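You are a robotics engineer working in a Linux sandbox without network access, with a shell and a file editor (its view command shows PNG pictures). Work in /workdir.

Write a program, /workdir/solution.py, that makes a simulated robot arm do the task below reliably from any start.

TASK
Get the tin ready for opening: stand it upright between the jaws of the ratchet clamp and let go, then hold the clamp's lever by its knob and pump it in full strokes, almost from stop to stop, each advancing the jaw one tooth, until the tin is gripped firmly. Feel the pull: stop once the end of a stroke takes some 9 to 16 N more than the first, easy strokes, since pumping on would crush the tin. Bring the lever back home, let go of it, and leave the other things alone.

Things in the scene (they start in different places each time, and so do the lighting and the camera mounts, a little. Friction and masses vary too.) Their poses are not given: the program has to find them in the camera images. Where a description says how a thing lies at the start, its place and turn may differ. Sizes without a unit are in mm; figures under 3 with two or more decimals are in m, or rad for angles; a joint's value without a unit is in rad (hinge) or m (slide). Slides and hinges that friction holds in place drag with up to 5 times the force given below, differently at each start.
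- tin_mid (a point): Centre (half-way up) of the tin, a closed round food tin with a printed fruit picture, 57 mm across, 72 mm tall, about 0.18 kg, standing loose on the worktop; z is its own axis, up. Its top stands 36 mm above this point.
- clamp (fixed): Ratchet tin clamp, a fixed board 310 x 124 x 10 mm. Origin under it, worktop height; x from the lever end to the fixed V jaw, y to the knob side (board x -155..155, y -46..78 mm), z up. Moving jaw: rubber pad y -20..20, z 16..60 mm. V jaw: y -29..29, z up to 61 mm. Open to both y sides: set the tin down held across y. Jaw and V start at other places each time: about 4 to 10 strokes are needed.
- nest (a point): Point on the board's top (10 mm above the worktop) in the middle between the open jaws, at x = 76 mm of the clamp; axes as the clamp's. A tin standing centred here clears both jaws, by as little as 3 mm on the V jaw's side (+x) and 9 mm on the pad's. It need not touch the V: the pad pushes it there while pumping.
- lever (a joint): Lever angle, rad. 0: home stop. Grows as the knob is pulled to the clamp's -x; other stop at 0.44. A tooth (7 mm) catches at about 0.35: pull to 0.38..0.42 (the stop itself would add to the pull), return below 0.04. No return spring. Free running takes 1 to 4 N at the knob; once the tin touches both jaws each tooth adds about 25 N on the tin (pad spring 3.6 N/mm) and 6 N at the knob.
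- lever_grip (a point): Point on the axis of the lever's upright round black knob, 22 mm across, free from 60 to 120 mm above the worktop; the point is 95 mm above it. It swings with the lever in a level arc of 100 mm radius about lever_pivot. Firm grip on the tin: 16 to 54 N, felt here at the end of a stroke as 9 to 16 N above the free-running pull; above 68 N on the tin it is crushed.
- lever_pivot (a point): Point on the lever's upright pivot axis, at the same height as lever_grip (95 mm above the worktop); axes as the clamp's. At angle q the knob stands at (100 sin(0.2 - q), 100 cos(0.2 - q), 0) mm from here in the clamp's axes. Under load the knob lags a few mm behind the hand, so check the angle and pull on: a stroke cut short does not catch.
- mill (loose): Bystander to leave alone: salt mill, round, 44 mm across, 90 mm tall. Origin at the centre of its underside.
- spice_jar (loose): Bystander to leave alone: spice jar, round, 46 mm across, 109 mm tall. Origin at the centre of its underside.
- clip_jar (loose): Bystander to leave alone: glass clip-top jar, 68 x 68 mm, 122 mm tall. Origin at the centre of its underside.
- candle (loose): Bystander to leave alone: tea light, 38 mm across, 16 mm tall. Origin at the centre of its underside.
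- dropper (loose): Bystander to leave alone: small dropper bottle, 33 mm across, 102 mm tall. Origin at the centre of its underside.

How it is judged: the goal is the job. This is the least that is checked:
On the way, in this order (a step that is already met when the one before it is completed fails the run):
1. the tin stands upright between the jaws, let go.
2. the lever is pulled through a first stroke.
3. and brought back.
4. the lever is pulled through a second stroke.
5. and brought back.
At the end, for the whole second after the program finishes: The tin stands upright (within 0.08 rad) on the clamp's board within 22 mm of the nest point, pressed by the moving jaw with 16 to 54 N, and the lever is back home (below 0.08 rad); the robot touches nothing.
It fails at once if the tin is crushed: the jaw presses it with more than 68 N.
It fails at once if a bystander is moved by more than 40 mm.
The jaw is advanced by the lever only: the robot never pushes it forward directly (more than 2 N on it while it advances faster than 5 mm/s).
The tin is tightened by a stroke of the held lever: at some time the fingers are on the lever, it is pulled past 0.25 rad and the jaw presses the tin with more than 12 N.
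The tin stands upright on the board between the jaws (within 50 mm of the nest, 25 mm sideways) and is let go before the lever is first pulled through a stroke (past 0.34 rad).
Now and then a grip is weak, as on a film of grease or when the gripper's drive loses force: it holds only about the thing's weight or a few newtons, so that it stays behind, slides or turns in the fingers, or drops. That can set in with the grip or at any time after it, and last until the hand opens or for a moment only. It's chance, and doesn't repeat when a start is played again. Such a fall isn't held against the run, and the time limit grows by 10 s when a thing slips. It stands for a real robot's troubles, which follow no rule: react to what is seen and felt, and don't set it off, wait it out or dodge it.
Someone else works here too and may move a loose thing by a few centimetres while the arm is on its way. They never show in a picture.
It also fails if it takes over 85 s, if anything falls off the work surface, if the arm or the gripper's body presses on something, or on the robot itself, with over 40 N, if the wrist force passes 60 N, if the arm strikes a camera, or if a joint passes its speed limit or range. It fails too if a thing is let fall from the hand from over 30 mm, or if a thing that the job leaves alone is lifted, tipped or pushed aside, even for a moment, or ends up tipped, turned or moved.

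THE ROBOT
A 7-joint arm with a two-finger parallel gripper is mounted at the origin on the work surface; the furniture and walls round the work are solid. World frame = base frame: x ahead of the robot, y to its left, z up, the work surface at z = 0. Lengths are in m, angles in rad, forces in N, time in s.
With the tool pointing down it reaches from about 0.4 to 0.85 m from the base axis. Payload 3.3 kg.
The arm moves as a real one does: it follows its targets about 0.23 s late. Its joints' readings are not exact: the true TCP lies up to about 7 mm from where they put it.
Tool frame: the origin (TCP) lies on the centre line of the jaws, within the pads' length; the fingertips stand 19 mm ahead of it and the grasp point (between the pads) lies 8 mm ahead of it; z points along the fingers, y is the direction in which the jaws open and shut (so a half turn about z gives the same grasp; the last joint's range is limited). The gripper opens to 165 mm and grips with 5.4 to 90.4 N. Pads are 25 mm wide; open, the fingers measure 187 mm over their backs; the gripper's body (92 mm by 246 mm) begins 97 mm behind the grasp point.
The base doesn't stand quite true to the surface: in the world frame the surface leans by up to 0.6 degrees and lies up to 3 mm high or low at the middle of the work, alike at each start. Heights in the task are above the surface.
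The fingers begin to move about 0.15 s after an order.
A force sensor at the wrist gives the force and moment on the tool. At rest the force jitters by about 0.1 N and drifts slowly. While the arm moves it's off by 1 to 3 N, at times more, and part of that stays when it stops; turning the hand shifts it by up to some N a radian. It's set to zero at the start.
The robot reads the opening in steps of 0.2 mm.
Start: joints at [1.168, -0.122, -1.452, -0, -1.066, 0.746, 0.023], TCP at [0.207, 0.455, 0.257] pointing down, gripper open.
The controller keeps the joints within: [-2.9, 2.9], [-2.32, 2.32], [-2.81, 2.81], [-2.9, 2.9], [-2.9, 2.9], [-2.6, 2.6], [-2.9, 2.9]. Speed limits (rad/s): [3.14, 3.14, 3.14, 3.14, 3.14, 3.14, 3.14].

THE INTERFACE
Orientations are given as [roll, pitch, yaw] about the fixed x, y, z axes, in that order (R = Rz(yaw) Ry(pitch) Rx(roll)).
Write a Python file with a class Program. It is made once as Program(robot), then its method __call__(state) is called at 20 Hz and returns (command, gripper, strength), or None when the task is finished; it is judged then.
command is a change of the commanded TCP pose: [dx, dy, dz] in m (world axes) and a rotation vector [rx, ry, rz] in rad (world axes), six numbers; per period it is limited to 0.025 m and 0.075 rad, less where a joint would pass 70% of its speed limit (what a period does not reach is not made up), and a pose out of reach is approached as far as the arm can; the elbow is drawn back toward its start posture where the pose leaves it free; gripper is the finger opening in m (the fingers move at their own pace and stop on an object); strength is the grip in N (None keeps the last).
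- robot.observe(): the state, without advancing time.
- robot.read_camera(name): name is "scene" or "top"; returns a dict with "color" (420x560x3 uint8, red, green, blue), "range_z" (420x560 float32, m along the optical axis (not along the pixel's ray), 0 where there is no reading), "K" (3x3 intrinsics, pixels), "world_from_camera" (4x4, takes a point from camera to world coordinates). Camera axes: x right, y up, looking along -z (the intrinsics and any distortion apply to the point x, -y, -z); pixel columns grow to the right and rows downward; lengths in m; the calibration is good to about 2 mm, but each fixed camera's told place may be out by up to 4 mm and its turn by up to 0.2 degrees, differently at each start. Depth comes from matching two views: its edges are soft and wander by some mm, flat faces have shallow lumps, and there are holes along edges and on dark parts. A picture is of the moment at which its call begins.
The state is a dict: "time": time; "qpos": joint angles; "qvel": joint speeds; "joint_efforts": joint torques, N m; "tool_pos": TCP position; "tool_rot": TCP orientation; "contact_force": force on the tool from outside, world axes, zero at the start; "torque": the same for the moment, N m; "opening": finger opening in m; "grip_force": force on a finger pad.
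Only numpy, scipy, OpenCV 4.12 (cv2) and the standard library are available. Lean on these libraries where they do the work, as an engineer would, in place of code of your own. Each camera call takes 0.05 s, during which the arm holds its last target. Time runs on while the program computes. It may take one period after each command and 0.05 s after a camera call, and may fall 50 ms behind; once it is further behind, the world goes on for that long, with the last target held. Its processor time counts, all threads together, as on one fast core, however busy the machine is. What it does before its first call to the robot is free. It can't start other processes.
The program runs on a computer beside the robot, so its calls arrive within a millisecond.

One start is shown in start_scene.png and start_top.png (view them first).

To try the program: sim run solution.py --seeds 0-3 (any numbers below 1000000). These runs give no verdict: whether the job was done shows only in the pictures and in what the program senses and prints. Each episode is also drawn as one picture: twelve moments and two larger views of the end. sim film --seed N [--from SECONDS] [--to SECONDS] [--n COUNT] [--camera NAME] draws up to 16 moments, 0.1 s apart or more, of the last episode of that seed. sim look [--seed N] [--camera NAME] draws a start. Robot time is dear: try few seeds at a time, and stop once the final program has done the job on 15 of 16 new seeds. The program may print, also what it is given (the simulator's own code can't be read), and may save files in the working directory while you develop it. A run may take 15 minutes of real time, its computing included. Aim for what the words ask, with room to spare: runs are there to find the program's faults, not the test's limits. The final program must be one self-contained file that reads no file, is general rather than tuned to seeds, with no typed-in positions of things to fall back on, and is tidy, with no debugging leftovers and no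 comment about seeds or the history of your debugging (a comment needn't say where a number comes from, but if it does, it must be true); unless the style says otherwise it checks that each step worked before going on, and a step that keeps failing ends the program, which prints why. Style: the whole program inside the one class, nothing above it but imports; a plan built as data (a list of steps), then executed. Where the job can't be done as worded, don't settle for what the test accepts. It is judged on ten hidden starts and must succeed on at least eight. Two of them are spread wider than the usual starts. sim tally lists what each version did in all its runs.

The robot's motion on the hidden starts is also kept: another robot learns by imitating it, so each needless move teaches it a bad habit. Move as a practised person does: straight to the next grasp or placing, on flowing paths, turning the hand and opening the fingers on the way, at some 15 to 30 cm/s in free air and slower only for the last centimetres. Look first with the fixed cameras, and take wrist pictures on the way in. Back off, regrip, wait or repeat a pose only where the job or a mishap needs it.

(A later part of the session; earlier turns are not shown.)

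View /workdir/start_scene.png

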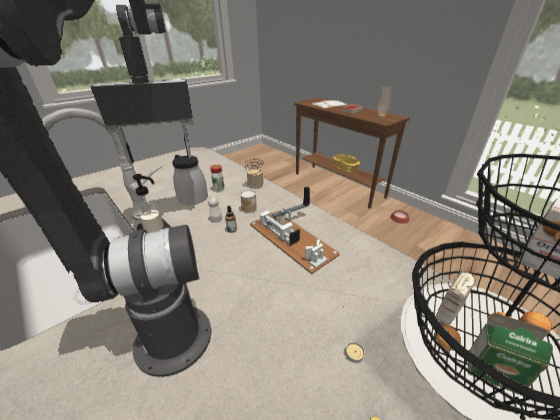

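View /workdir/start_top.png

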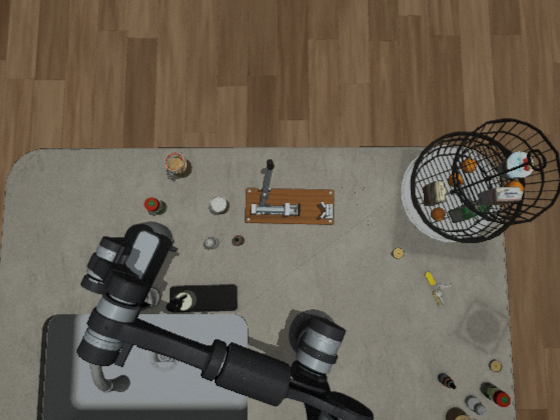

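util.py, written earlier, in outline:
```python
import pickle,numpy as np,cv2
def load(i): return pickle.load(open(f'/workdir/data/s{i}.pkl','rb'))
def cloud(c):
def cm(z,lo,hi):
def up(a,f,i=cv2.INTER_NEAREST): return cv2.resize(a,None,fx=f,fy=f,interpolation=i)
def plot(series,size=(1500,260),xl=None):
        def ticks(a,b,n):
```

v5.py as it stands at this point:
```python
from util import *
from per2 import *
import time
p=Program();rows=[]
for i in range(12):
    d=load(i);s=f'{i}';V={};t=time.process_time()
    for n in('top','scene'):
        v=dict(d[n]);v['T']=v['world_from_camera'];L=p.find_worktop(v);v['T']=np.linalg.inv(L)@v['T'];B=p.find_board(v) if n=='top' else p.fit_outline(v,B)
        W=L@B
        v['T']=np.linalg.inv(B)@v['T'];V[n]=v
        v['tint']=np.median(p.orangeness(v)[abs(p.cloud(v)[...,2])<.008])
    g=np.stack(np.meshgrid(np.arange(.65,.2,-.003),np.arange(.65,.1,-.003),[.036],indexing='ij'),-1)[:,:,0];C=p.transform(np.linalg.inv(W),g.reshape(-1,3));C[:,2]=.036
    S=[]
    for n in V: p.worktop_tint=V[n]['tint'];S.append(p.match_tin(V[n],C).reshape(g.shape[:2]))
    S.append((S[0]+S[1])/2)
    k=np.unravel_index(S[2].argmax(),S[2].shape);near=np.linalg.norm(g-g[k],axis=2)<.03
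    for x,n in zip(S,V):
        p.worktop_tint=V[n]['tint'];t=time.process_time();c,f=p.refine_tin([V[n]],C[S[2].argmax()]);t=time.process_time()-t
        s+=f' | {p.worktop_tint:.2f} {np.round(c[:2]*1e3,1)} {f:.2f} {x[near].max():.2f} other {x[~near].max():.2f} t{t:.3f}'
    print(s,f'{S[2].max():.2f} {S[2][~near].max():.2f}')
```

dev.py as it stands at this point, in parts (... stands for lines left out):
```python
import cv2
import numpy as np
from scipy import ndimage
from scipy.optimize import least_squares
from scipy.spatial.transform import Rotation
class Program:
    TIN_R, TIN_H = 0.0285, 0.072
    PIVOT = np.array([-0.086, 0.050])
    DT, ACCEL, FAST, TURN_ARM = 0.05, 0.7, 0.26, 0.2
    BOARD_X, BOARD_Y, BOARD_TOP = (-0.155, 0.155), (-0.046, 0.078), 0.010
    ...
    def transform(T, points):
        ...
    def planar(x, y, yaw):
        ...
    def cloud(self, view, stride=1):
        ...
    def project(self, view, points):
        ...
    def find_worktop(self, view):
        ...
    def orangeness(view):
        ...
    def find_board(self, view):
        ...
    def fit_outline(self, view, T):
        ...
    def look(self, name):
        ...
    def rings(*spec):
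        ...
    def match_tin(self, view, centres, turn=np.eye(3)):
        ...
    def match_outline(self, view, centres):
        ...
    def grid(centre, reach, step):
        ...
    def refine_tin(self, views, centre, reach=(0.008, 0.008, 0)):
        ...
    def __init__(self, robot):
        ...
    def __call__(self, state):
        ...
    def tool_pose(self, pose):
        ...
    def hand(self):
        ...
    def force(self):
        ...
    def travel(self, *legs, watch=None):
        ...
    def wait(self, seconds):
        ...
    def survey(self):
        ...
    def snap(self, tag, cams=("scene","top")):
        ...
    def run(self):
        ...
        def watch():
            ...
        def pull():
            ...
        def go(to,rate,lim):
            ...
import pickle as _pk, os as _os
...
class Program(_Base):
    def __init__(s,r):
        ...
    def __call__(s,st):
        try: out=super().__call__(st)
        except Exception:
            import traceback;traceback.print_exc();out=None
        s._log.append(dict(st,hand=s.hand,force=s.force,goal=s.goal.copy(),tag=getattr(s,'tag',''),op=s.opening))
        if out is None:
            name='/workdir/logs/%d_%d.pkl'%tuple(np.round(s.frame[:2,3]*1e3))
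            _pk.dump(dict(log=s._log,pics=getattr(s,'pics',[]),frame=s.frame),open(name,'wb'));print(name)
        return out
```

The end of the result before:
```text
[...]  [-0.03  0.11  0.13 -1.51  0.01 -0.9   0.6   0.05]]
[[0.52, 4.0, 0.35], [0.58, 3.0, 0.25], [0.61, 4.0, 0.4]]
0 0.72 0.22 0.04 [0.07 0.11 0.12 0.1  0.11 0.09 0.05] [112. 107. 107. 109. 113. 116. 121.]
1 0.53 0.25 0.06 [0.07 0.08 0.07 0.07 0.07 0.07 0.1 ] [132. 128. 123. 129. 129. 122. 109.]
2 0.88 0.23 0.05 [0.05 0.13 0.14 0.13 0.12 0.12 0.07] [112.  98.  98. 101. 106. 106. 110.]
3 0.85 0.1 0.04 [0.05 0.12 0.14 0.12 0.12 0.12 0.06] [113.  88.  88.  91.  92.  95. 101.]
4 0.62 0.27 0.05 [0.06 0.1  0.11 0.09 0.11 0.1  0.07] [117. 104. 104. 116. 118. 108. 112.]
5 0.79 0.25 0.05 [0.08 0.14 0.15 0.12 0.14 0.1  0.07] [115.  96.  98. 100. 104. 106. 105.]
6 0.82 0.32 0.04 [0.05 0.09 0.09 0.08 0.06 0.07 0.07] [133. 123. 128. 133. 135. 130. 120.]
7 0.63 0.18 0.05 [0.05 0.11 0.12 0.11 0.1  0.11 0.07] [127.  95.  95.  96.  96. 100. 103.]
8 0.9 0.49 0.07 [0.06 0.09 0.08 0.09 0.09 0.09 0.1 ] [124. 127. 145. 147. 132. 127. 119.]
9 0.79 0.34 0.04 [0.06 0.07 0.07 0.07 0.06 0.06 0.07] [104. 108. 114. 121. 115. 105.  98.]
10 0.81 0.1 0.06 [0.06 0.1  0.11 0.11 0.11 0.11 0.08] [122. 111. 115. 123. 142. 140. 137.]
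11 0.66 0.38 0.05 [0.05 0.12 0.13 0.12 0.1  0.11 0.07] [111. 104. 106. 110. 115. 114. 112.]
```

```bash
cd /workdir; cat > solution.py <<'E'
from collections import deque

import cv2
import numpy as np
from scipy import ndimage
from scipy.optimize import least_squares
from scipy.spatial.transform import Rotation


class Program:
    """Stands the tin in the ratchet clamp and pumps the lever until the tin is held firmly.

    After the survey everything is expressed in the clamp's frame. A hand pose is
    [x, y, z, yaw, lean] of the grasp point, the lean being a tilt about the closing direction.
    Each step of the plan is a generator that yields once per control period and returns
    None if it worked, or else a few words on what went wrong.
    """

    # The tin and the clamp (points in the clamp's frame).
    TIN_RADIUS, TIN_HEIGHT, KNOB_WIDTH = 0.0285, 0.072, 0.022
    BOARD_X, BOARD_Y, BOARD_TOP = (-0.155, 0.155), (-0.046, 0.078), 0.010
    JAW_TOP, KNOB_TOP, JAR_TOP = 0.061, 0.120, 0.122
    SEAT = np.array([0.072, 0.0, 0.046])        # tin's centre, a little to the pad's side of the nest
    PIVOT = np.array([-0.086, 0.050, 0.095])
    LEVER_LENGTH, LEVER_SQUARE = 0.100, 0.2     # at this angle the lever points along y
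    # The hand and its motion.
    PERIOD, GRASP_AHEAD, GRASP_RISE = 0.05, 0.008, 0.014
    FAST, SLOW, ACCELERATION, METRES_PER_RAD = 0.26, 0.06, 0.7, 0.2
    CRUISE_HEIGHT, WRIST_RANGE = 0.23, 2.6
    TIN_GRIP, KNOB_GRIP, MAX_GRIP, KNOB_OPENING = 25.0, 45.0, 90.0, 0.052
    # The pumping. Pulls are in N at the knob, above the free-running pull.
    STROKE_START, STROKE_END, FIRM_PULL, MAX_PULL, MAX_STROKES = 0.012, 0.402, 9.0, 16.0, 15
    MAX_TRIES = 4

    def __init__(self, robot):
        self.robot, self.state = robot, robot.observe()
        self.opening, self.strength = self.state["opening"], self.TIN_GRIP
        self.dt, self.mounts, self.frame = self.PERIOD, {}, None
        self.tin = self.axis = None
        self.holding = False
        self.hand_error = np.zeros(3)           # where the cameras see the hand, less where the joints put it
        self.easy_pulls, self.strokes, self.firm = [], 0, False
        self.plan = [
            # name, action, the step to go back to if it fails
            ("survey", self.survey, "survey"),
            ("find the tin", self.find_tin, "find the tin"),
            ("pick up the tin", self.pick_up, "find the tin"),
            ("stand it in the clamp", self.set_down, "find the tin"),
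            ("go to the knob", self.go_to_knob, "find the tin"),
            ("take the knob", self.take_knob, "take the knob"),
            ("pump", self.pump, "take the knob"),
            ("let go", self.let_go, "take the knob"),
        ]
        self.execution = self.execute()

    def __call__(self, state):
        self.dt = np.clip(state["time"] - self.state["time"], self.PERIOD, 2 * self.PERIOD)
        self.state = state
        if next(self.execution, "finished"):
            return None
        if self.frame is None:
            return np.zeros(6), self.opening, self.strength
        (position, turn), (new_position, new_turn) = self.sent, self.tool_pose(self.goal)
        move, twist = new_position - position, (new_turn * turn.inv()).as_rotvec()
        share = 1 / max(1, np.linalg.norm(move) / 0.025, np.linalg.norm(twist) / 0.075)
        self.sent = position + share * move, Rotation.from_rotvec(share * twist) * turn
        return share * np.r_[move, twist], self.opening, self.strength

    def execute(self):
        names = [name for name, _, _ in self.plan]
        failures, index = dict.fromkeys(names, 0), 0
        while index < len(self.plan):
            name, action, fallback = self.plan[index]
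            trouble = yield from action()
            if trouble is None:
                index += 1
                continue
            failures[name] += 1
            if failures[name] >= self.MAX_TRIES:
                print(f"Giving up, '{name}' keeps failing: {trouble}.")
                return
            print(f"'{name}' failed at {self.state['time']:.1f} s: {trouble}. Back to '{fallback}'.")
            index = names.index(fallback)
        print(f"Done: the tin is held firmly after {self.strokes} strokes and the lever is home.")

    # ------------------------------------------------------------------ the steps

    def survey(self):
        """Find the clamp in both cameras and tie the cameras and the arm to its frame."""
        views, frames, board = {name: self.look(name) for name in ("top", "scene")}, [], None
        for view in views.values():
            worktop = self.find_worktop(view)
            view["T"] = np.linalg.inv(worktop) @ view["T"]
            board = self.find_board(view) if board is None else self.fit_board(view, board)
            if board is None:
                yield from self.wait(0.3)
                return "the clamp's board is not in sight"
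            view["T"] = np.linalg.inv(board) @ view["T"]
            view["worktop_tint"] = np.median(view["tint"][::3, ::3][abs(self.cloud(view, 3)[..., 2]) < 0.008])
            frames.append(worktop @ board)
        self.mounts = {name: {key: view[key] for key in ("T", "worktop_tint")} for name, view in views.items()}
        self.frame = np.mean(frames, 0)
        self.frame[:3, :3] = Rotation.from_matrix([f[:3, :3] for f in frames]).mean().as_matrix()
        turn = Rotation.from_euler("xyz", self.state["tool_rot"])
        yaw = (Rotation.from_matrix(self.frame[:3, :3]).inv() * turn).as_euler("xyz")[2]
        self.sent, self.goal = (self.state["tool_pos"], turn), np.r_[self.hand, yaw, 0]
        self.lookout, self.lookout_wrist = self.goal.copy(), self.state["qpos"][6]
        self.first_views = self.views = views
        self.lever = self.see_lever(views.values())

    def find_tin(self):
        """Locate the tin: where it was last if it still stands there, or else anywhere on the worktop."""
        if self.holding:
            return None
        if self.tin is not None:
            self.opening = 0.09
            yield from self.travel((self.above(self.goal, 0.16), self.FAST, 0))
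            yield from self.wait(0.3)
            if self.axis[2] > 0.99 and self.track_tin(self.look("scene")) is not None:
                return None
            yield from self.travel((self.above(self.goal, self.lookout[2]), self.FAST, 0.08),
                                   (self.lookout, self.FAST, 0))
            yield from self.wait(0.3)
            self.views = {name: self.look(name) for name in self.mounts}
        found = self.find_standing_tin() if self.tin is None else self.find_fallen_tin()
        if found is None:
            yield from self.wait(0.3)
            self.views = {name: self.look(name) for name in self.mounts}
            return "the tin is not in sight"
        self.tin, self.axis = found
        self.tin_when_seen = self.tin
        self.obstacles = self.solid_points(self.views.values(), 0.4)

    def pick_up(self):
        """Go to the tin, keeping an eye on it on the way, and take hold of it."""
        if self.holding or self.seated(self.tin, self.axis):
            return None
        planned, self.opening = self.choose_grasp()
        self.strength, grasp, next_look, rest = self.TIN_GRIP, planned, self.state["time"] + 0.3, self.force

        def watch():
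            nonlocal grasp, next_look
            if self.hand[2] < 0.14 and self.force[2] - rest[2] > 9:
                return "the fingers bumped into something"
            if self.state["time"] < next_look or self.hand[2] < 0.09 or self.axis[2] < 0.99:
                return None
            next_look, view = self.state["time"] + 0.3, self.look("scene")
            shift = self.track_tin(view)
            if shift is None or (shift > 0 and self.goal[2] < 0.15):
                return "the tin has been moved"
            if self.goal[2] > 0.15:
                self.obstacles = np.r_[self.obstacles, self.solid_points([view], 0.11)]
                if shift > 0 or self.clearance(grasp, self.opening, self.other_things()) < 0.006:
                    grasp, self.opening = self.choose_grasp(grasp[3])
                    self.trim = grasp - planned
            return None

        far = np.linalg.norm(planned[:2] - self.goal[:2]) > 0.06
        height = self.CRUISE_HEIGHT if far else self.goal[2]
        legs = [(self.above(self.goal, height), self.FAST, 0.05)] if self.goal[2] < height - 0.01 else []
        legs += [(self.above(planned, height, True), self.FAST, height - 0.135),
                 (self.above(planned, planned[2] + 0.045, True), 0.2, 0), (planned, 0.11, 0)]
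        trouble = (yield from self.travel(*legs, watch=watch)) or (yield from self.wait(0.15, watch))
        if trouble:
            return trouble
        self.grasp = grasp
        if not (yield from self.grip(2 * self.TIN_RADIUS)):
            return "the fingers did not close on the tin"
        self.holding = True

    def set_down(self):
        """Carry the tin over, check by camera how it sits in the hand, and lower it until it stands."""
        if not self.holding:
            return None
        tilt = np.arccos(np.clip(self.axis[2], -1, 1)) * np.sign(self.grasp[4])
        seat = self.choose_seat(self.grasp[4] - tilt)
        start, offsets, next_look = self.goal.copy(), [], 0.0
        below = self.TIN_HEIGHT / 2 + self.GRASP_RISE       # from the grasp point to the tin's foot

        def held():
            if self.state["opening"] < 0.045:
                return "the tin slipped out of the fingers"
            if self.weak_grip():
                if self.goal[2] < start[2] + 0.04 and np.linalg.norm(self.goal[:2] - self.grasp[:2]) < 0.01:
                    return "the grip went weak"
                self.strength = self.MAX_GRIP
            return None

        def watch():
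            nonlocal next_look
            near = np.linalg.norm(self.hand[:2] - seat[:2]) < 0.09
            if near and self.state["time"] >= next_look and not held():
                next_look, hand = self.state["time"] + 0.2, self.hand - [0, 0, self.GRASP_RISE]
                centre, fit = self.see_tin(self.look("scene"), hand - [0, 0, 0.008], (0.015, 0.015, 0.021))
                if fit > 0.25:
                    offsets.append(centre - hand)
                    self.trim[:2] = -np.clip(np.median(offsets, 0)[:2], -0.012, 0.012)
            return held()

        hover = self.above(seat, self.JAW_TOP + below + 0.02, True)
        height = max(self.tallest_between(start, seat) + below + 0.035, hover[2] + 0.02)
        turned = self.above(np.r_[0.35 * start[:2] + 0.65 * seat[:2], seat[2:]], height, True)
        trouble = yield from self.travel((self.above(start, height, True), self.FAST, 0.045), (turned, self.FAST, 0.03),
                                         (self.above(seat, height, True), self.FAST, 0.045), (hover, 0.15, 0),
                                         watch=watch, end_speed=self.SLOW)
        if trouble == "the grip went weak":
            yield from self.travel((self.grasp, 0.1, 0))
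            yield from self.wait(0.25)
            self.holding = yield from self.regrip(2 * self.TIN_RADIUS)
            return trouble
        if not trouble:
            seat[:2], loads = self.goal[:2], deque([self.force[2]], 12)

            def touch():
                loads.append(self.force[2])
                return held() or (loads[-1] - np.median(loads) > 4 and "touch")

            trouble = yield from self.travel((seat + [0, 0, 0.006, 0, 0], self.SLOW, 0),
                                             (seat - [0, 0, 0.012, 0, 0], 0.018, 0), watch=touch)
        if trouble and trouble != "touch":
            self.holding = False
            return trouble
        if trouble:
            self.goal[2] = self.hand[2] - 0.002
        if self.hand[2] > seat[2] + 0.04:
            yield from self.travel((self.above(self.goal, self.hand[2] + 0.025, True), 0.1, 0))
            return "the tin came down on a jaw"
        if offsets:
            self.hand_error[1] = np.median(offsets, 0)[1]
        yield from self.wait(0.1)
        self.opening, self.holding = 0.082, False
        self.tin, self.axis = self.SEAT.copy(), np.array([0.0, 0.0, 1.0])
        yield from self.wait(0.25)

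    def go_to_knob(self):
        """Move over to the knob, checking on the way that the tin stands between the jaws."""
        seen = []

        def watch():
            if not seen and self.hand[2] > 0.12 and np.linalg.norm(self.hand[:2] - self.SEAT[:2]) > 0.06:
                self.opening = self.KNOB_OPENING
                seen.append(self.see_tin(self.look("scene"), self.SEAT, (0.024, 0.024, 0)))
                centre, fit = seen[0]
                if fit < 0.45 or not self.seated(centre, self.axis):
                    return "the tin does not stand between the jaws"
            return None

        return (yield from self.reach_knob(watch))

    def take_knob(self):
        """Close on the knob and feel for the home stop, from which the strokes are measured."""
        if not self.at_knob:
            self.opening = self.KNOB_OPENING
            yield from self.wait(0.3)
            yield from self.travel((self.above(self.goal, 0.16), self.FAST, 0))
            yield from self.wait(0.3)
            self.lever = self.see_lever([self.look("scene")])
            trouble = yield from self.reach_knob()
            if trouble:
                return trouble
        self.at_knob, self.strength = False, self.KNOB_GRIP
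        self.pivot = self.goal[:3] - self.lever_arm(self.lever)
        self.knob_yaw, rest = self.goal[3] - self.lever, self.pull
        if not (yield from self.grip(self.KNOB_WIDTH)):
            return "the fingers did not close on the knob"
        angle = self.lever
        while self.pull > rest - 6.5:
            if angle < -0.2:
                return "the home stop was not felt"
            if not (yield from self.keep_knob()):
                return "the knob keeps slipping"
            angle -= (0.4 if angle > 0.12 else 0.16) * self.dt
            self.goal = np.r_[self.pivot + self.lever_arm(angle), self.knob_yaw + max(angle, 0), 0]
            yield
        pivot = np.r_[self.hand[:2], self.goal[2]] - self.lever_arm(0)
        self.pivot_lag = (self.pivot - pivot) @ self.lever_arm(0) * self.lever_arm(0) / self.LEVER_LENGTH ** 2
        self.pivot = pivot
        self.lead = self.angle_of(self.goal) / 2
        self.recent, self.expected = deque([self.lead] * 4, 4), self.lead

    def pump(self):
        """Pump full strokes until one ends hard enough and its tooth has caught."""
        stroke_end = self.STROKE_END
        while not self.firm:
            if self.strokes >= self.MAX_STROKES:
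                return "the pull has not risen after many strokes"
            easy = np.median(self.easy_pulls) if self.easy_pulls else self.pull_at_rest + 4
            out = yield from self.swing(stroke_end, easy + self.MAX_PULL)
            if out is None:
                return "the lever does not follow the hand"
            back = yield from self.swing(self.STROKE_START)
            if back is None:
                return "the lever does not come back"
            self.strokes += 1
            angles, pulls = out.T
            if angles.max() < stroke_end - 0.03:
                self.firm = True        # cut short at the limit: the tin was firm before this stroke
                continue
            end, middle = pulls[-3:].mean(), self.mid_stroke_pull(out)
            if end > middle + 6:
                stroke_end -= 0.015     # the tin's load rises more gently: this was the far stop
                end = middle + (3 if middle > easy + 2 else 0)
            if not self.easy_pulls or end < easy + 1.5:
                self.easy_pulls.append(end)
            elif self.mid_stroke_pull(back) > easy + 1.5:
                stroke_end += 0.015     # still loaded on the way back: the tooth did not catch
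            else:
                self.firm = end - easy >= self.FIRM_PULL
            print(f"Stroke {self.strokes}: {end - np.median(self.easy_pulls):+.1f} N at {angles.max():.3f} rad.")
        if self.angle_of(self.hand) > 0.04 and (yield from self.swing(self.STROKE_START)) is None:
            return "the lever does not come back"

    def let_go(self):
        """Open, lift the hand clear and check that the lever has stayed home."""
        yield from self.wait(0.1)
        self.opening = self.KNOB_OPENING
        yield from self.wait(0.25)
        yield from self.travel((self.above(self.goal, 0.16), self.FAST, 0))
        yield from self.wait(0.25)
        self.lever = self.see_lever([self.look("scene")])
        if self.lever > 0.12:
            return "the lever is not home"

    # ------------------------------------------------------------------ the lever

    def lever_arm(self, angle):
        return self.LEVER_LENGTH * np.array([np.sin(self.LEVER_SQUARE - angle), np.cos(self.LEVER_SQUARE - angle), 0])

    def angle_of(self, point):
        return self.LEVER_SQUARE - np.arctan2(*(point[:2] - self.pivot[:2]))

    @property
    def pull(self):
        """The hand's whole moment about the pivot, as a force at the knob; the grip passes on twist too."""
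        moment = np.cross(self.lever_arm(self.angle_of(self.hand)), self.force) + self.state["torque"] @ self.frame[:3, :3]
        return -moment[2] / self.LEVER_LENGTH

    @staticmethod
    def mid_stroke_pull(samples):
        return np.median(samples[np.argsort(abs(samples[:, 0] - 0.22))[:4], 1])

    def reach_knob(self, watch=None):
        """Bring the open fingers down on either side of the knob, closing along its swing."""
        knob = self.PIVOT + self.lever_arm(self.lever) - self.hand_error
        yaws = np.pi / 2 - self.LEVER_SQUARE + self.lever + np.pi * np.arange(-2, 2)
        pose = min((np.r_[knob, yaw, 0] for yaw in yaws), key=lambda p: self.turning_cost(self.goal[3], p, 0.4))
        height, rest = self.KNOB_TOP + 0.04, self.force

        def guard():
            if self.goal[2] < 0.125 and self.force[2] - rest[2] > 9:
                return "the fingers bumped into something"
            return watch and watch()

        legs = [(self.above(self.goal, height, True), self.FAST, 0.05)] if self.goal[2] < height - 0.01 else []
        trouble = yield from self.travel(*legs, (self.above(pose, height), self.FAST, 0.022), (pose, 0.11, 0), watch=guard)
        yield from self.wait(0.15)
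        self.at_knob = not trouble
        self.pivot = self.goal[:3] - self.lever_arm(self.lever)
        self.pull_at_rest = self.pull
        return trouble

    def keep_knob(self):
        """Take a fresh grip if this one has gone weak; False if the knob is no longer held."""
        if self.weak_grip() or abs(self.state["opening"] - self.KNOB_WIDTH) > 0.004:
            return (yield from self.regrip(self.KNOB_WIDTH))
        return True

    def swing(self, target, pull_limit=np.inf):
        """Swing the lever to a measured angle, or until the pull reaches the limit.

        The arm is late and gives under load, so the command steers by the measured angle plus
        the motion still to come. Returns the (angle, pull) samples, or None if the swing failed.
        """
        sign, rate, samples = np.sign(target - self.angle_of(self.hand)), 0.0, []
        for _ in range(round(4 / self.PERIOD)):
            if not (yield from self.keep_knob()):
                return None
            angle = self.angle_of(self.hand)
            samples.append((angle, self.pull))
            if sign * (target - angle) < 0.012 or min(pull for _, pull in samples[-2:]) > pull_limit:
                return np.array(samples)
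            if abs(self.pull - self.pull_at_rest) > 28:
                return None
            self.expected += 0.35 * (self.recent[0] - self.expected)
            heading = angle + self.lead - self.expected
            top_rate = 0.7 if self.pull < pull_limit - 9 else 0.4
            rate = np.clip(7 * (target - heading), max(rate - 0.2, -0.8), min(rate + 0.2, top_rate))
            self.lead += rate * self.PERIOD
            self.recent.append(self.lead)
            yaw = self.knob_yaw + heading + rate * self.PERIOD
            self.goal = np.r_[self.pivot + self.pivot_lag + self.lever_arm(self.lead), yaw, 0]
            yield
        return None

    # ------------------------------------------------------------------ the hand and the arm

    @property
    def hand(self):
        """The grasp point, as the joints give it."""
        ahead = Rotation.from_euler("xyz", self.state["tool_rot"]).apply([0, 0, self.GRASP_AHEAD])
        return self.transform(np.linalg.inv(self.frame), self.state["tool_pos"] + ahead)

    @property
    def force(self):
        return self.state["contact_force"] @ self.frame[:3, :3]

    @staticmethod
    def hand_turn(pose):
        return Rotation.from_euler("xyz", [np.pi, pose[4], pose[3]])

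    def tool_pose(self, pose):
        turn = Rotation.from_matrix(self.frame[:3, :3]) * self.hand_turn(pose)
        return self.transform(self.frame, pose[:3]) - turn.apply([0, 0, self.GRASP_AHEAD]), turn

    @staticmethod
    def above(pose, height, keep_lean=False):
        return np.r_[pose[:2], height, pose[3], pose[4] * keep_lean]

    def wait(self, seconds, watch=None):
        end = self.state["time"] + seconds - 1e-3
        while self.state["time"] < end:
            yield
            if trouble := watch and watch():
                return trouble
        return None

    def travel(self, *legs, watch=None, end_speed=0.0):
        """Follow legs of (pose, speed, corner radius) in one flowing motion.

        watch is called each period: it may shift the rest of the path through self.trim,
        or stop the motion by returning a reason, which is passed on.
        """
        scale = np.array([1, 1, 1, self.METRES_PER_RAD, self.METRES_PER_RAD])
        knots = np.array([self.goal] + [pose for pose, _, _ in legs] + [legs[-1][0]]) * scale
        path, limits, t = [knots[:1]], [legs[0][1]], np.linspace(0, 1, 21)[1:, None]
        for (_, speed, radius), corner, after in zip(legs, knots[1:], knots[2:]):
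            start = path[-1][-1]
            enter, leave = (corner + (p - corner) * min(reach, radius / (np.linalg.norm(p - corner) + 1e-9))
                            for p, reach in ((start, 1), (after, 1)))
            path += [start + t * (enter - start), (1 - t) ** 2 * enter + 2 * t * (1 - t) * corner + t ** 2 * leave]
            limits += [speed] * (2 * len(t))
        path, limits = np.concatenate(path), np.array(limits)
        along = np.r_[0, np.cumsum(np.linalg.norm(np.diff(path, axis=0), axis=1) + 1e-9)]
        limits[-1] = max(end_speed, 0.01)
        done, speed, trim, self.trim = 0.0, self.carried_speed, np.zeros(5), np.zeros(5)
        self.carried_speed = 0.0
        while done < along[-1] or np.linalg.norm((self.trim - trim) * scale) > 0.002:
            ahead = along >= min(done, along[-1])
            room = np.maximum(along[ahead] - done - speed * self.dt / 2, 0)
            speed = min(speed + self.ACCELERATION * self.dt, limits[ahead][0],
                        np.sqrt(limits[ahead] ** 2 + 2 * self.ACCELERATION * room).min())
            done += speed * self.dt
            trim += (self.trim - trim) * self.dt * min(7, 0.15 / (np.linalg.norm((self.trim - trim) * scale) + 1e-9))
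            self.goal = np.array([np.interp(done, along, column) for column in path.T]) / scale + trim
            yield
            if trouble := watch and watch():
                return trouble
        self.carried_speed = end_speed
        return None

    def weak_grip(self):
        return self.state["grip_force"] < 0.5 * min(self.strength, self.TIN_GRIP)

    def grip(self, width):
        """Close the fingers; True once they hold something of this width firmly."""
        for _ in range(3):
            self.opening, steady = 0.0, 0
            for _ in range(round(1 / self.PERIOD)):
                yield
                fits = abs(self.state["opening"] - width) < 0.004
                steady = steady + 1 if fits and not self.weak_grip() else 0
                if steady == 2:
                    return True
            self.opening = width + 0.025
            if not fits:
                break
            yield from self.wait(0.4)
        return False

    def regrip(self, width):
        self.opening = width + 0.025
        yield from self.wait(0.4)
        return (yield from self.grip(width))

    # ------------------------------------------------------------------ choosing poses

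    def turning_cost(self, from_yaw, pose, spare=0.0):
        """The turn to a pose in rad, made prohibitive where the last joint would near its limit."""
        def twist(p):
            x, y, _ = self.transform(self.frame, p[:3])
            return p[3] - np.arctan2(y, x)
        wrist = self.lookout_wrist + twist(self.lookout) - twist(pose)
        return abs(pose[3] - from_yaw) + 100 * max(0, abs(wrist) + spare - self.WRIST_RANGE)

    def clearance(self, pose, opening, points):
        """The gap between the open hand (fingers and body) and the points, a few strays aside."""
        points = points[np.linalg.norm(points[:, :2] - pose[:2], axis=1) < 0.25]
        if len(points) < 4:
            return 1.0
        x, y, z = ((points - pose[:3]) @ self.hand_turn(pose).as_matrix()).T
        fingers = abs(x) - 0.0125, abs(abs(y) - opening / 2 - 0.0055) - 0.0055, z - 0.011
        body = abs(x) - 0.046, abs(y) - 0.123, z + 0.097
        gaps = np.minimum(*(np.linalg.norm(np.maximum(box, 0), axis=0) + np.minimum(np.max(box, 0), 0)
                            for box in (fingers, body)))
        return np.partition(gaps, 3)[3]

    def other_things(self):
        """The obstacle points that do not belong to the tin, as it is now or as it was when seen."""
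        keep = np.ones(len(self.obstacles), bool)
        for centre in (self.tin, self.tin_when_seen):
            offset = self.obstacles - centre
            along = offset @ self.axis
            across = np.linalg.norm(offset - np.outer(along, self.axis), axis=1)
            keep &= (across > self.TIN_RADIUS + 0.014) | (abs(along) > self.TIN_HEIGHT / 2 + 0.014)
        return self.obstacles[keep]

    def choose_grasp(self, from_yaw=None):
        """The pose and opening that keep clear of the neighbours with the least turning.

        A fallen tin is taken with the hand leaning towards its top, ready to stand it up.
        """
        point, things = self.tin + self.GRASP_RISE * self.axis, self.other_things()
        if self.axis[2] > 0.99:
            poses = [np.r_[point, yaw, 0] for yaw in np.arange(-30, 11) * np.pi / 20]
        else:
            yaw, lean = np.arctan2(self.axis[1], self.axis[0]), min(np.arccos(self.axis[2]), np.pi / 4)
            poses = [np.r_[point, yaw + k * np.pi, lean * (-1) ** k] for k in range(-3, 3)]
        from_yaw = self.goal[3] if from_yaw is None else from_yaw
        near = things[np.linalg.norm(things[:, :2] - point[:2], axis=1) < 0.2]

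        def cost(option):
            pose, opening = option
            turning = self.turning_cost(from_yaw, pose) + abs((pose[3] + np.pi / 2) % np.pi - np.pi / 2)
            if turning > 10:
                return np.inf
            return turning - 250 * min(self.clearance(pose, opening, near), 0.022) - 80 * opening

        return min(((pose, opening) for pose in poses for opening in (0.078, 0.09)), key=cost)

    def choose_seat(self, lean):
        """The hand's pose with the tin standing in the clamp, held across y as far as there is room."""
        things = self.other_things()
        things = things[~self.on_clamp(things)]
        options = [(np.r_[self.SEAT + [0, 0, self.GRASP_RISE], k * np.pi + skew, lean], abs(skew))
                   for k in (-2, -1, 0, 1) for skew in (0, -0.15, 0.15, -0.3, 0.3)]
        return min(options, key=lambda o: self.turning_cost(self.goal[3], o[0]) + 4 * o[1]
                   - 250 * min(self.clearance(o[0], 0.082, things), 0.02))[0]

    def on_clamp(self, points):
        return (abs(points[:, 0]) < 0.165) & (abs(points[:, 1] - 0.016) < 0.07) & (points[:, 2] < self.JAW_TOP + 0.015)

    def tallest_between(self, start, end):
        """The height of what the carried tin passes over. Glass shows poorly, so any jar counts as the tallest."""
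        things, way = self.other_things(), end[:2] - start[:2]
        things = things[~self.on_clamp(things) & (things[:, 2] > 0.04)]
        share = np.clip((things[:, :2] - start[:2]) @ way / (way @ way + 1e-9), 0, 1)
        aside = np.linalg.norm(things[:, :2] - start[:2] - np.outer(share, way), axis=1)
        return self.JAR_TOP if np.sum(aside < 0.06) > 3 else self.JAW_TOP

    def seated(self, centre, axis):
        return axis[2] > 0.99 and np.all(abs(centre - self.SEAT) < [0.02, 0.014, 0.008])

    # ------------------------------------------------------------------ camera geometry

    def look(self, name):
        """A picture with its camera pose T and its tint, a measure of how orange each pixel is."""
        view = dict(self.robot.read_camera(name))
        view.update(self.mounts.get(name, {"T": view["world_from_camera"]}))
        red, green, blue = cv2.split(view["color"].astype(np.float32))
        view["tint"] = (red - blue) / (red + green + blue + 20)
        return view

    @staticmethod
    def transform(T, points):
        return points @ T[:3, :3].T + T[:3, 3]

    @staticmethod
    def planar(x, y, yaw):
        T = np.eye(4)
        T[:3, :3], T[:2, 3] = Rotation.from_euler("z", yaw).as_matrix(), (x, y)
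        return T

    def cloud(self, view, stride=1):
        """The depth image as points, NaN where there is no reading."""
        K, depth = view["K"], view["range_z"][::stride, ::stride]
        row, column = np.indices(depth.shape) * stride
        rays = np.dstack([(column - K[0, 2]) / K[0, 0], (K[1, 2] - row) / K[1, 1], -np.ones(depth.shape)])
        return self.transform(view["T"], rays * np.where(depth > 0, depth, np.nan)[..., None])

    def sample(self, view, key, points, interpolation=cv2.INTER_LINEAR):
        """The values of one of the view's images at a 2-D array of points, and the points' depths."""
        x, y, z = np.moveaxis(self.transform(np.linalg.inv(view["T"]), points).astype(np.float32), -1, 0)
        (fx, _, cx), (_, fy, cy) = view["K"][:2].tolist()
        return cv2.remap(view[key], cx - fx * x / z, cy + fy * y / z, interpolation).astype(np.float32), -z

    def solid_points(self, views, ceiling):
        """Points of the things on the worktop, without the smear at depth edges or the arm in its lookout."""
        found = []
        for view in views:
            depth = view["range_z"]
            smooth = cv2.morphologyEx(depth, cv2.MORPH_GRADIENT, cv2.getStructuringElement(cv2.MORPH_CROSS, (3, 3))) < 0.04
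            points = self.cloud(view, 2)[smooth[::2, ::2]]
            found.append(points[(points[:, 2] > 0.02) & (points[:, 2] < ceiling)])
        points = np.concatenate(found)
        return points[(points[:, 2] < 0.21) | (np.linalg.norm(points[:, :2] - self.lookout[:2], axis=1) > 0.2)]

    # ------------------------------------------------------------------ seeing the clamp

    def find_worktop(self, view):
        """The pose of a frame lying in the worktop."""
        p = self.cloud(view, 3).reshape(-1, 3)
        p = p[(abs(p[:, 2]) < 0.025) & (p[:, 0] > 0.15) & (np.hypot(p[:, 0], p[:, 1]) < 0.85)]
        A, keep = np.c_[p[:, :2], np.ones(len(p))], np.ones(len(p), bool)
        for tolerance in (0.012, 0.008, 0.006, 0.006):
            plane = np.linalg.lstsq(A[keep], p[keep, 2], rcond=None)[0]
            keep = abs(A @ plane - p[:, 2]) < tolerance
        T = np.eye(4)
        T[:3, :3], T[2, 3] = Rotation.from_rotvec([plane[1], -plane[0], 0]).as_matrix(), plane[2]
        return T

    def find_board(self, view):
        """The clamp's pose in a levelled view, from the orange patch of its board's size, or None."""
        p, eye = self.cloud(view), view["T"][:3, 3]
        low = abs(p[..., 2] - self.BOARD_TOP) < 0.018
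        orange = low & (view["tint"] > np.median(view["tint"][low]) + 0.16)
        labels, count = ndimage.label(ndimage.binary_closing(orange, iterations=2))
        sizes = np.bincount(labels[orange], minlength=count + 1)
        for label in np.flatnonzero(sizes > 200):
            rays = p[orange & (labels == label)] - eye
            flat = eye[:2] + rays[:, :2] * (self.BOARD_TOP - eye[2]) / rays[:, 2:]
            centre, size, angle = cv2.minAreaRect(flat.astype(np.float32))
            if abs(max(size) - np.ptp(self.BOARD_X)) > 0.04 or abs(min(size) - np.ptp(self.BOARD_Y)) > 0.03:
                continue
            T = self.planar(*centre, np.radians(angle + 90 * (size[0] < size[1])))
            x, y, z = self.transform(np.linalg.inv(T), p.reshape(-1, 3)).T
            if np.median(x[(abs(x) < 0.11) & (abs(y) < 0.06) & (abs(z - 0.048) < 0.02)]) > 0:
                T = T @ self.planar(0, 0, np.pi)    # the rack and the lever belong on the -x half
            return self.fit_board(view, T @ self.planar(0, -np.mean(self.BOARD_Y), 0))
        return None

    def fit_board(self, view, T):
        """The clamp's pose T refined on the colour edges of its board, or None if too few show."""
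        (x0, x1), (y0, y1) = self.BOARD_X, self.BOARD_Y
        edges = np.array([(x, y, 0, 0, s, 0) for y, s in ((y0, -1), (y1, 1)) for x in np.linspace(x0 + 0.01, x1 - 0.01, 60)]
                         + [(x, y, 0, s, 0, 0) for x, s in ((x0, -1), (x1, 1)) for y in np.linspace(y0 + 0.01, y1 - 0.01, 30)])
        spots, normals = edges[:, :3], edges[:, 3:]
        eye = self.transform(np.linalg.inv(T), view["T"][:3, 3])
        spots[np.sum((eye - spots) * normals, 1) < 0, 2] = self.BOARD_TOP     # the far sides show their top edge
        for reach in (0.02, 0.013, 0.009, 0.009):
            steps = np.linspace(-reach, reach, 21)
            tint, _ = self.sample(view, "tint", self.transform(T, spots[:, None] + steps[:, None] * normals[:, None]))
            inner, outer = tint[:, :3].mean(1), tint[:, -3:].mean(1)
            clear = (inner > 0.8 * np.percentile(inner, 75)) & (outer < 0.6 * inner)
            if clear.sum() < 40:
                return None
            board_share = (tint - outer[:, None])[clear] / (inner - outer)[clear, None]
            offsets = np.trapezoid(np.clip(board_share, 0, 1), steps) - reach
            A = np.c_[normals[:, :2], np.cross(spots, normals)[:, 2], np.ones(len(spots))][clear]
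            fit = least_squares(lambda x: A @ x - offsets, np.zeros(4), loss="soft_l1", f_scale=0.001)
            T = T @ self.planar(*fit.x[:3])
        return T

    def see_lever(self, views):
        """The lever angle at which the black knob is seen."""
        angles = np.arange(-0.1, 0.55, 0.005)
        knobs = self.PIVOT + np.array([self.lever_arm(angle) for angle in angles])
        body = self.rings(*[(0.008, z, 8) for z in (-0.02, -0.01, 0, 0.01, 0.018)])
        darkness = 0
        for view in views:
            brightness = self.sample(view, "color", knobs[:, None] + body)[0].mean((1, 2))
            darkness = darkness + (brightness.max() - brightness) / (np.ptp(brightness) + 1)
        weights = np.maximum(darkness - 0.8 * darkness.max(), 0) + 1e-9
        return np.clip(weights @ angles / weights.sum(), 0, 0.44)

    # ------------------------------------------------------------------ seeing the tin

    @staticmethod
    def rings(*specs):
        """Points on rings about z, each given as (radius, height, count)."""
        return np.array([(radius * np.cos(a), radius * np.sin(a), height) for radius, height, count in specs
                         for a in np.arange(count) * 2 * np.pi / count + 100 * height])

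    @staticmethod
    def grid(centre, reach, step):
        axes = [np.arange(-round(r / step), round(r / step) + 1) * step for r in reach]
        return centre + np.stack(np.meshgrid(*axes), -1).reshape(-1, 3)

    @staticmethod
    def tin_turn(axis):
        return Rotation.from_euler("yz", [np.arccos(np.clip(axis[2], -1, 1)), np.arctan2(axis[1], axis[0])]).as_matrix()

    def match_surface(self, view, centres, axis=(0, 0, 1)):
        """How well a tin with pale ends at each centre explains the depth image.

        1 is a perfect match, 0 a hidden tin and -1 a place where the camera sees through it.
        """
        turn, half = self.tin_turn(axis), self.TIN_HEIGHT / 2
        sight = (view["T"][:3, 3] - centres.mean(0)) @ turn
        side = self.rings(*[(self.TIN_RADIUS, z, 16) for z in (-0.024, -0.008, 0.008, 0.024)])
        lid = self.rings((0.006, half, 4), (0.014, half, 10), (0.021, half, 16)) * [1, 1, np.sign(sight[2])]
        facing = np.r_[side[:, :2] @ sight[:2] / self.TIN_RADIUS, [abs(sight[2])] * len(lid)] / np.linalg.norm(sight)
        shown = facing > 0.3
        points = centres[:, None] + np.r_[side, lid][shown] @ turn.T
        seen, depth = self.sample(view, "range_z", points, cv2.INTER_NEAREST)
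        gap = np.where(seen > 0, seen - depth, -1)
        touching, through = np.exp(-0.5 * (gap / 0.01) ** 2), np.clip((gap - 0.012) / 0.02, 0, 1)
        if shown[-1]:
            tint, _ = self.sample(view, "tint", points[:, -len(lid):])
            touching[:, -len(lid):] *= np.clip((view["worktop_tint"] + 0.06 - tint) / 0.03, -1, 1)
        return (touching - through) @ facing[shown] / facing[shown].sum()

    def match_outline(self, view, centres, axis=(0, 0, 1)):
        """The colour contrast, 0 to 1, across the near rim and the flanks of a tin at each centre."""
        turn = self.tin_turn(axis)
        sight = (view["T"][:3, 3] - centres.mean(0)) @ turn
        edge = self.rings((self.TIN_RADIUS, np.sign(sight[2]) * self.TIN_HEIGHT / 2, 24))
        tangents = np.cross([0, 0, 1], edge)
        if np.hypot(*sight[:2]) > 0.6 * abs(sight[2]):
            flank = np.cross([0, 0, 1], sight) * self.TIN_RADIUS / np.hypot(*sight[:2])
            flanks = [s * flank + [0, 0, z] for s in (-1, 1) for z in np.linspace(-0.03, 0.03, 10)]
            edge, tangents = np.r_[edge, flanks], np.r_[tangents, [[0, 0, 1]] * len(flanks)]
        across = np.cross(tangents, sight)
        across *= 0.0025 / np.linalg.norm(across, axis=1, keepdims=True)
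        one, other = (self.sample(view, "color", centres[:, None] + (edge + s * across) @ turn.T)[0] for s in (-1, 1))
        contrast = np.linalg.norm(one - other, axis=2)
        return (contrast / (contrast + 50)).mean(1)

    def refine_tin(self, views, centre, axis=(0, 0, 1), rise=0.0):
        """The tin's centre near a guess, its surface match there and its overall score."""
        spots = self.grid(centre, (0.008, 0.008, rise), 0.002)
        fit = np.mean([self.match_surface(view, spots, axis) for view in views], 0)
        score = fit + 2 * np.mean([self.match_outline(view, spots, axis) for view in views], 0)
        weights = np.maximum(score - score.max() + 0.06, 0)
        return weights @ spots / weights.sum(), fit[score.argmax()], score.max()

    def see_tin(self, view, guess, reach):
        """The centre of an upright tin within reach of a guess, and its surface match."""
        spots = self.grid(guess, reach, 0.004)
        best = spots[self.match_surface(view, spots).argmax()]
        return self.refine_tin([view], best, rise=min(reach[2], 0.004))[:2]

    def find_standing_tin(self):
        """Centre and axis of the tin standing on the worktop, or None."""
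        spots = self.cloud(self.views["top"]).reshape(-1, 3)
        spots = spots[abs(spots[:, 2] - self.TIN_HEIGHT) < 0.01] * [1, 1, 0] + [0, 0, self.TIN_HEIGHT / 2]
        spots = spots[np.linalg.norm(self.transform(self.frame, spots), axis=1) < 0.85]
        if not len(spots):
            return None
        fit = 0.65 * self.match_surface(self.views["top"], spots) + 0.35 * self.match_surface(self.views["scene"], spots)
        centre, fit, _ = self.refine_tin(self.views.values(), spots[fit.argmax()])
        return (centre, np.array([0.0, 0.0, 1.0])) if fit > 0.3 else None

    def track_tin(self, view):
        """Follow a standing tin in a scene picture: how far it has moved, or None if it is gone."""
        spots = self.grid(self.tin, (0.072, 0.072, 0), 0.004)
        distance = np.linalg.norm(spots - self.tin, axis=1)
        fit = self.match_surface(view, spots)
        in_place = fit[distance < 0.009].max()
        other = np.linalg.norm(spots - self.tin_when_seen, axis=1) > 0.04
        fit -= other * np.maximum(self.match_surface(self.views["scene"], spots), 0)
        if fit.max() > max(0.3, in_place + 0.15):
            centre = self.refine_tin([view], spots[fit.argmax()])[0]
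            self.tin, shift = centre, np.linalg.norm(centre - self.tin)
            return shift
        return 0.0 if in_place > -0.05 else None

    def find_fallen_tin(self):
        """Centre and axis of the tin, standing or not, among what has changed since the survey, or None."""
        views = list(self.views.values())
        now, before = self.cloud(views[0]), self.cloud(self.first_views["top"])
        changed = (now[..., 2] - before[..., 2] > 0.02) | (np.linalg.norm(now[..., :2] - self.tin[:2], axis=2) < 0.04)
        changed = ndimage.binary_opening(changed & (now[..., 2] > 0.035) & (now[..., 2] < 0.15), iterations=2)
        labels, _ = ndimage.label(changed)
        sizes = np.bincount(labels[changed], minlength=1)
        axes = [self.tin_turn([1, 0, 0]) @ [-1, 0, 0]]
        axes += [Rotation.from_euler("yz", [tilt, yaw]).apply([0, 0, 1]) for tilt, yaws in
                 ((np.pi / 2, np.arange(18) * np.pi / 18), (0.5, np.arange(12) * np.pi / 6), (1.1, np.arange(12) * np.pi / 6))
                 for yaw in yaws]
        options = []
        for label in np.argsort(-sizes)[:2]:
            if sizes[label] < 60:
                break
            top = np.median(now[labels == label], 0)
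            spots = self.grid(top - [0, 0, 0.028], (0.018, 0.018, 0.012), 0.006)
            for axis in axes:
                fit = np.mean([self.match_surface(view, spots, axis) for view in views], 0)
                centre, fit, score = self.refine_tin(views, spots[fit.argmax()], axis, 0.002)
                leaning = 0.01 < axis[2] < 0.99
                options.append((score - 0.1 * leaning, fit, centre, axis))
        if not options:
            return None
        _, fit, centre, axis = max(options, key=lambda option: option[0])
        if fit < 0.35:
            return None
        if axis[2] < 0.01 and self.label_darkening(views, centre, axis) > 0:
            axis = -axis
        return centre, axis

    def label_darkening(self, views, centre, axis):
        """Positive if the label grows darker and browner along the axis, as it does towards the tin's foot."""
        halves = [self.rings(*[(self.TIN_RADIUS, s * z, 32) for z in (0.012, 0.017, 0.022)]) for s in (1, -1)]
        points, total = np.array(halves) @ self.tin_turn(axis).T, 0.0
        for view in views:
            sight = view["T"][:3, 3] - centre
            shown = (points - (points @ axis)[..., None] * axis) @ sight > 0.5 * self.TIN_RADIUS * np.linalg.norm(sight)
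            brown = self.sample(view, "tint", centre + points)[0] - self.sample(view, "color", centre + points)[0].mean(2) / 400
            if shown.any(1).all():
                total += brown[0, shown[0]].mean() - brown[1, shown[1]].mean()
        return total
E
python3 - <<'E'
s=open('/workdir/solution.py').read()
s=s.replace("self.holding = False\n        self.hand_error","self.holding, self.at_knob, self.carried_speed = False, False, 0.0\n        self.hand_error")
s=s.replace("axes = [self.tin_turn([1, 0, 0]) @ [-1, 0, 0]]","axes = [np.array([0.0, 0.0, 1.0])]")
s=s.replace("""min(reach, radius / (np.linalg.norm(p - corner) + 1e-9))
                            for p, reach in ((start, 1), (after, 1)))""","""min(1, radius / (np.linalg.norm(p - corner) + 1e-9))
                            for p in (start, after))""")
open('/workdir/solution.py','w').write(s)
E
cat > harness.txt <<'E'

import pickle as _pk, os as _os, time as _tm
_Base=Program
class Program(_Base):
    def __init__(s,r):
        s._log=[];s.pics=[];s.tag=''
        super().__init__(r)
        def wrap(n,f):
            def g():
                s.tag=n;print('  >',n,round(s.state['time'],2))
                return (yield from f())
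            return g
        s.plan=[(n,wrap(n,f),b) for n,f,b in s.plan]
    def look(s,name):
        v=super().look(name)
        if len(s.pics)<44: s.pics.append((s.tag,name,s.state['time'],s.hand if s.frame is not None else None,{k:(v[k].astype(np.float16) if k=='range_zz' else v[k]) for k in v if k!='tint'}))
        return v
    def see_tin(s,v,g,r):
        o=super().see_tin(v,g,r);print('    see',round(s.state['time'],2),((o[0]-g)*1e3).round(1),round(o[1],2));return o
    def see_lever(s,v):
        o=super().see_lever(v);print('    lever',round(o,3));return o
    def track_tin(s,v):
        o=super().track_tin(v)
        if o!=0:print('    track',round(s.state['time'],2),o,s.hand.round(3))
        return o
    def choose_grasp(s,*a):
        o=super().choose_grasp(*a);print('    grasp',o[0].round(3),o[1],'clear',round(s.clearance(o[0],o[1],s.other_things()),3));return o
    def regrip(s,w):
        print('    regrip',round(s.state['time'],2),s.state['opening'],s.state['grip_force']);return (yield from super().regrip(w))
    def __call__(s,st):
        #HOOK
        try: out=super().__call__(st)
        except Exception:
            import traceback;traceback.print_exc();out=None
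        s._log.append(dict(st,hand=s.hand,force=s.force,goal=s.goal.copy(),tag=s.tag,op=s.opening,q=s.angle_of(s.hand) if hasattr(s,'pivot') else 0,pull=s.pull if hasattr(s,'pivot') else 0))
        if out is None:
            name='/workdir/logs/%d_%d'%tuple(np.round(s.frame[:2,3]*1e3))
            _pk.dump(dict(log=s._log,frame=s.frame,mounts=s.mounts),open(name+'.pkl','wb'));print(name, 'pivot',getattr(s,'pivot',np.zeros(3)).round(4),s.hand_error.round(4))
            _pk.dump(s.pics[:36],open(name+'.pics','wb'))
        return out
E
cat > off.py <<'E'
from util import *
from solution import Program
import time
class R:
    def __init__(s,d):s.d=d
    def observe(s):return s.d['state']
    def read_camera(s,n):return s.d[n]
for i in range(12):
    p=Program(R(load(i)));t=time.process_time();list(p.survey());t1=time.process_time();r=list(p.find_tin());t2=time.process_time();g,o=p.choose_grasp();t3=time.process_time()
    p.robot.d['scene']=p.robot.d['scene2'];v=p.look('scene');tr=p.track_tin(v);t4=time.process_time();p.goal=g;seat=p.choose_seat(0)
    print(i,p.tin.round(3),'lever',[round(p.see_lever([v]),3) for v in p.views.values()],g[3].round(2),o,round(p.clearance(g,o,p.other_things()),3),tr,seat[3],p.tallest_between(g,seat),np.diff([t,t1,t2,t3,t4]).round(3))
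E
OMP_NUM_THREADS=1 python3 off.py
```

```text
0 [-0.406 -0.194  0.036] lever [np.float64(0.06), np.float64(0.087)] 0.0 0.09 0.032 0.0 0.0 0.061 [0.134 0.051 0.011 0.016]
1 [-0.258  0.065  0.036] lever [np.float64(0.059), np.float64(0.095)] -0.47 0.09 0.038 0.0 0.0 0.061 [0.093 0.053 0.012 0.019]
2 [-0.472 -0.089  0.036] lever [np.float64(0.03), np.float64(0.063)] -0.47 0.09 0.023 0.0 0.0 0.061 [0.09  0.048 0.014 0.017]
3 [-0.386 -0.049  0.036] lever [np.float64(0.082), np.float64(0.11)] -0.47 0.09 0.022 0.0 0.0 0.122 [0.094 0.051 0.015 0.018]
4 [-0.499 -0.01   0.036] lever [np.float64(0.099), np.float64(0.13)] -0.16 0.09 0.023 0.0 0.0 0.122 [0.093 0.05  0.017 0.017]
5 [-0.257 -0.083  0.036] lever [np.float64(0.002), np.float64(0.026)] 0.0 0.09 0.062 0.0 0.0 0.061 [0.088 0.042 0.014 0.018]
6 [-0.291  0.037  0.036] lever [np.float64(0.077), np.float64(0.105)] -0.63 0.09 0.053 0.0 0.0 0.061 [0.081 0.041 0.011 0.017]
7 [-0.245 -0.225  0.036] lever [np.float64(0.085), np.float64(0.117)] 0.0 0.09 0.035 0.0 0.0 0.061 [0.096 0.053 0.011 0.02 ]
8 [-0.325 -0.015  0.036] lever [np.float64(0.007), np.float64(0.051)] -0.31 0.09 0.022 0.0 0.0 0.061 [0.086 0.053 0.016 0.017]
9 [-0.469  0.074  0.036] lever [np.float64(0.0), np.float64(0.033)] -0.47 0.09 0.04 0.0 0.0 0.061 [0.089 0.05  0.014 0.02 ]
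10 [-0.418 -0.117  0.036] lever [np.float64(0.041), np.float64(0.121)] -0.16 0.09 0.051 0.0 0.0 0.061 [0.103 0.052 0.013 0.018]
11 [-0.219 -0.219  0.036] lever [np.float64(0.11), np.float64(0.139)] 0.0 0.09 0.062 0.0 0.0 0.061 [0.1   0.052 0.01  0.018]
```

```bash
cd /workdir; cat > off2.py <<'E'
from util import *
from solution import Program
class R:
    def __init__(s,d):s.d=d
    def observe(s):return s.d['state']
    def read_camera(s,n):return s.d[n]
acc=[];ims=[]
for i in range(12):
    p=Program(R(load(i)));list(p.survey())
    g=p.grid(np.array([-.072,.148,.09]),(.02,.02,0),.0005);body=p.rings(*[(r,z,12) for z in(-.026,-.013,0,.013,.028) for r in(.005,.0095)])
    b=[p.sample(v,'color',g[:,None]+body)[0].mean((1,2)) for v in p.views.values()];b=sum((x-x.min())/np.ptp(x) for x in b)
    w=np.maximum(b.min()+.1-b,0);k=w@g/w.sum()
    X=p.grid(np.array([-.086,.05,0]),(.03,.03,0),.0005).reshape(121,121,3)
    acc.append([p.sample(v,'color',X+[0,0,h])[0][::-1] for v in p.views.values() for h in(.045,.05,.055,.06)])
    print(i,(k*1e3).round(1))
a=np.mean(acc,0).astype(np.uint8)[...,::-1].copy();a[:,60,::3]=255;a[:,::3,60]=255
cv2.imwrite('t.png',up(np.vstack([np.hstack(a[:4]),np.hstack(a[4:])]),3))
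E
python3 off2.py
```

View /workdir/t.png

```text
0 [-71.  144.8  90. ]
1 [-71.3 141.4  90. ]
2 [-68.7 142.   90. ]
3 [-73.8 141.6  90. ]
4 [-76.4 144.4  90. ]
5 [-65.2 143.6  90. ]
6 [-74.5 143.2  90. ]
7 [-73.7 144.5  90. ]
8 [-65.8 139.5  90. ]
9 [-67.5 141.7  90. ]
10 [-71.  141.7  90. ]
11 [-75.7 145.7  90. ]
```

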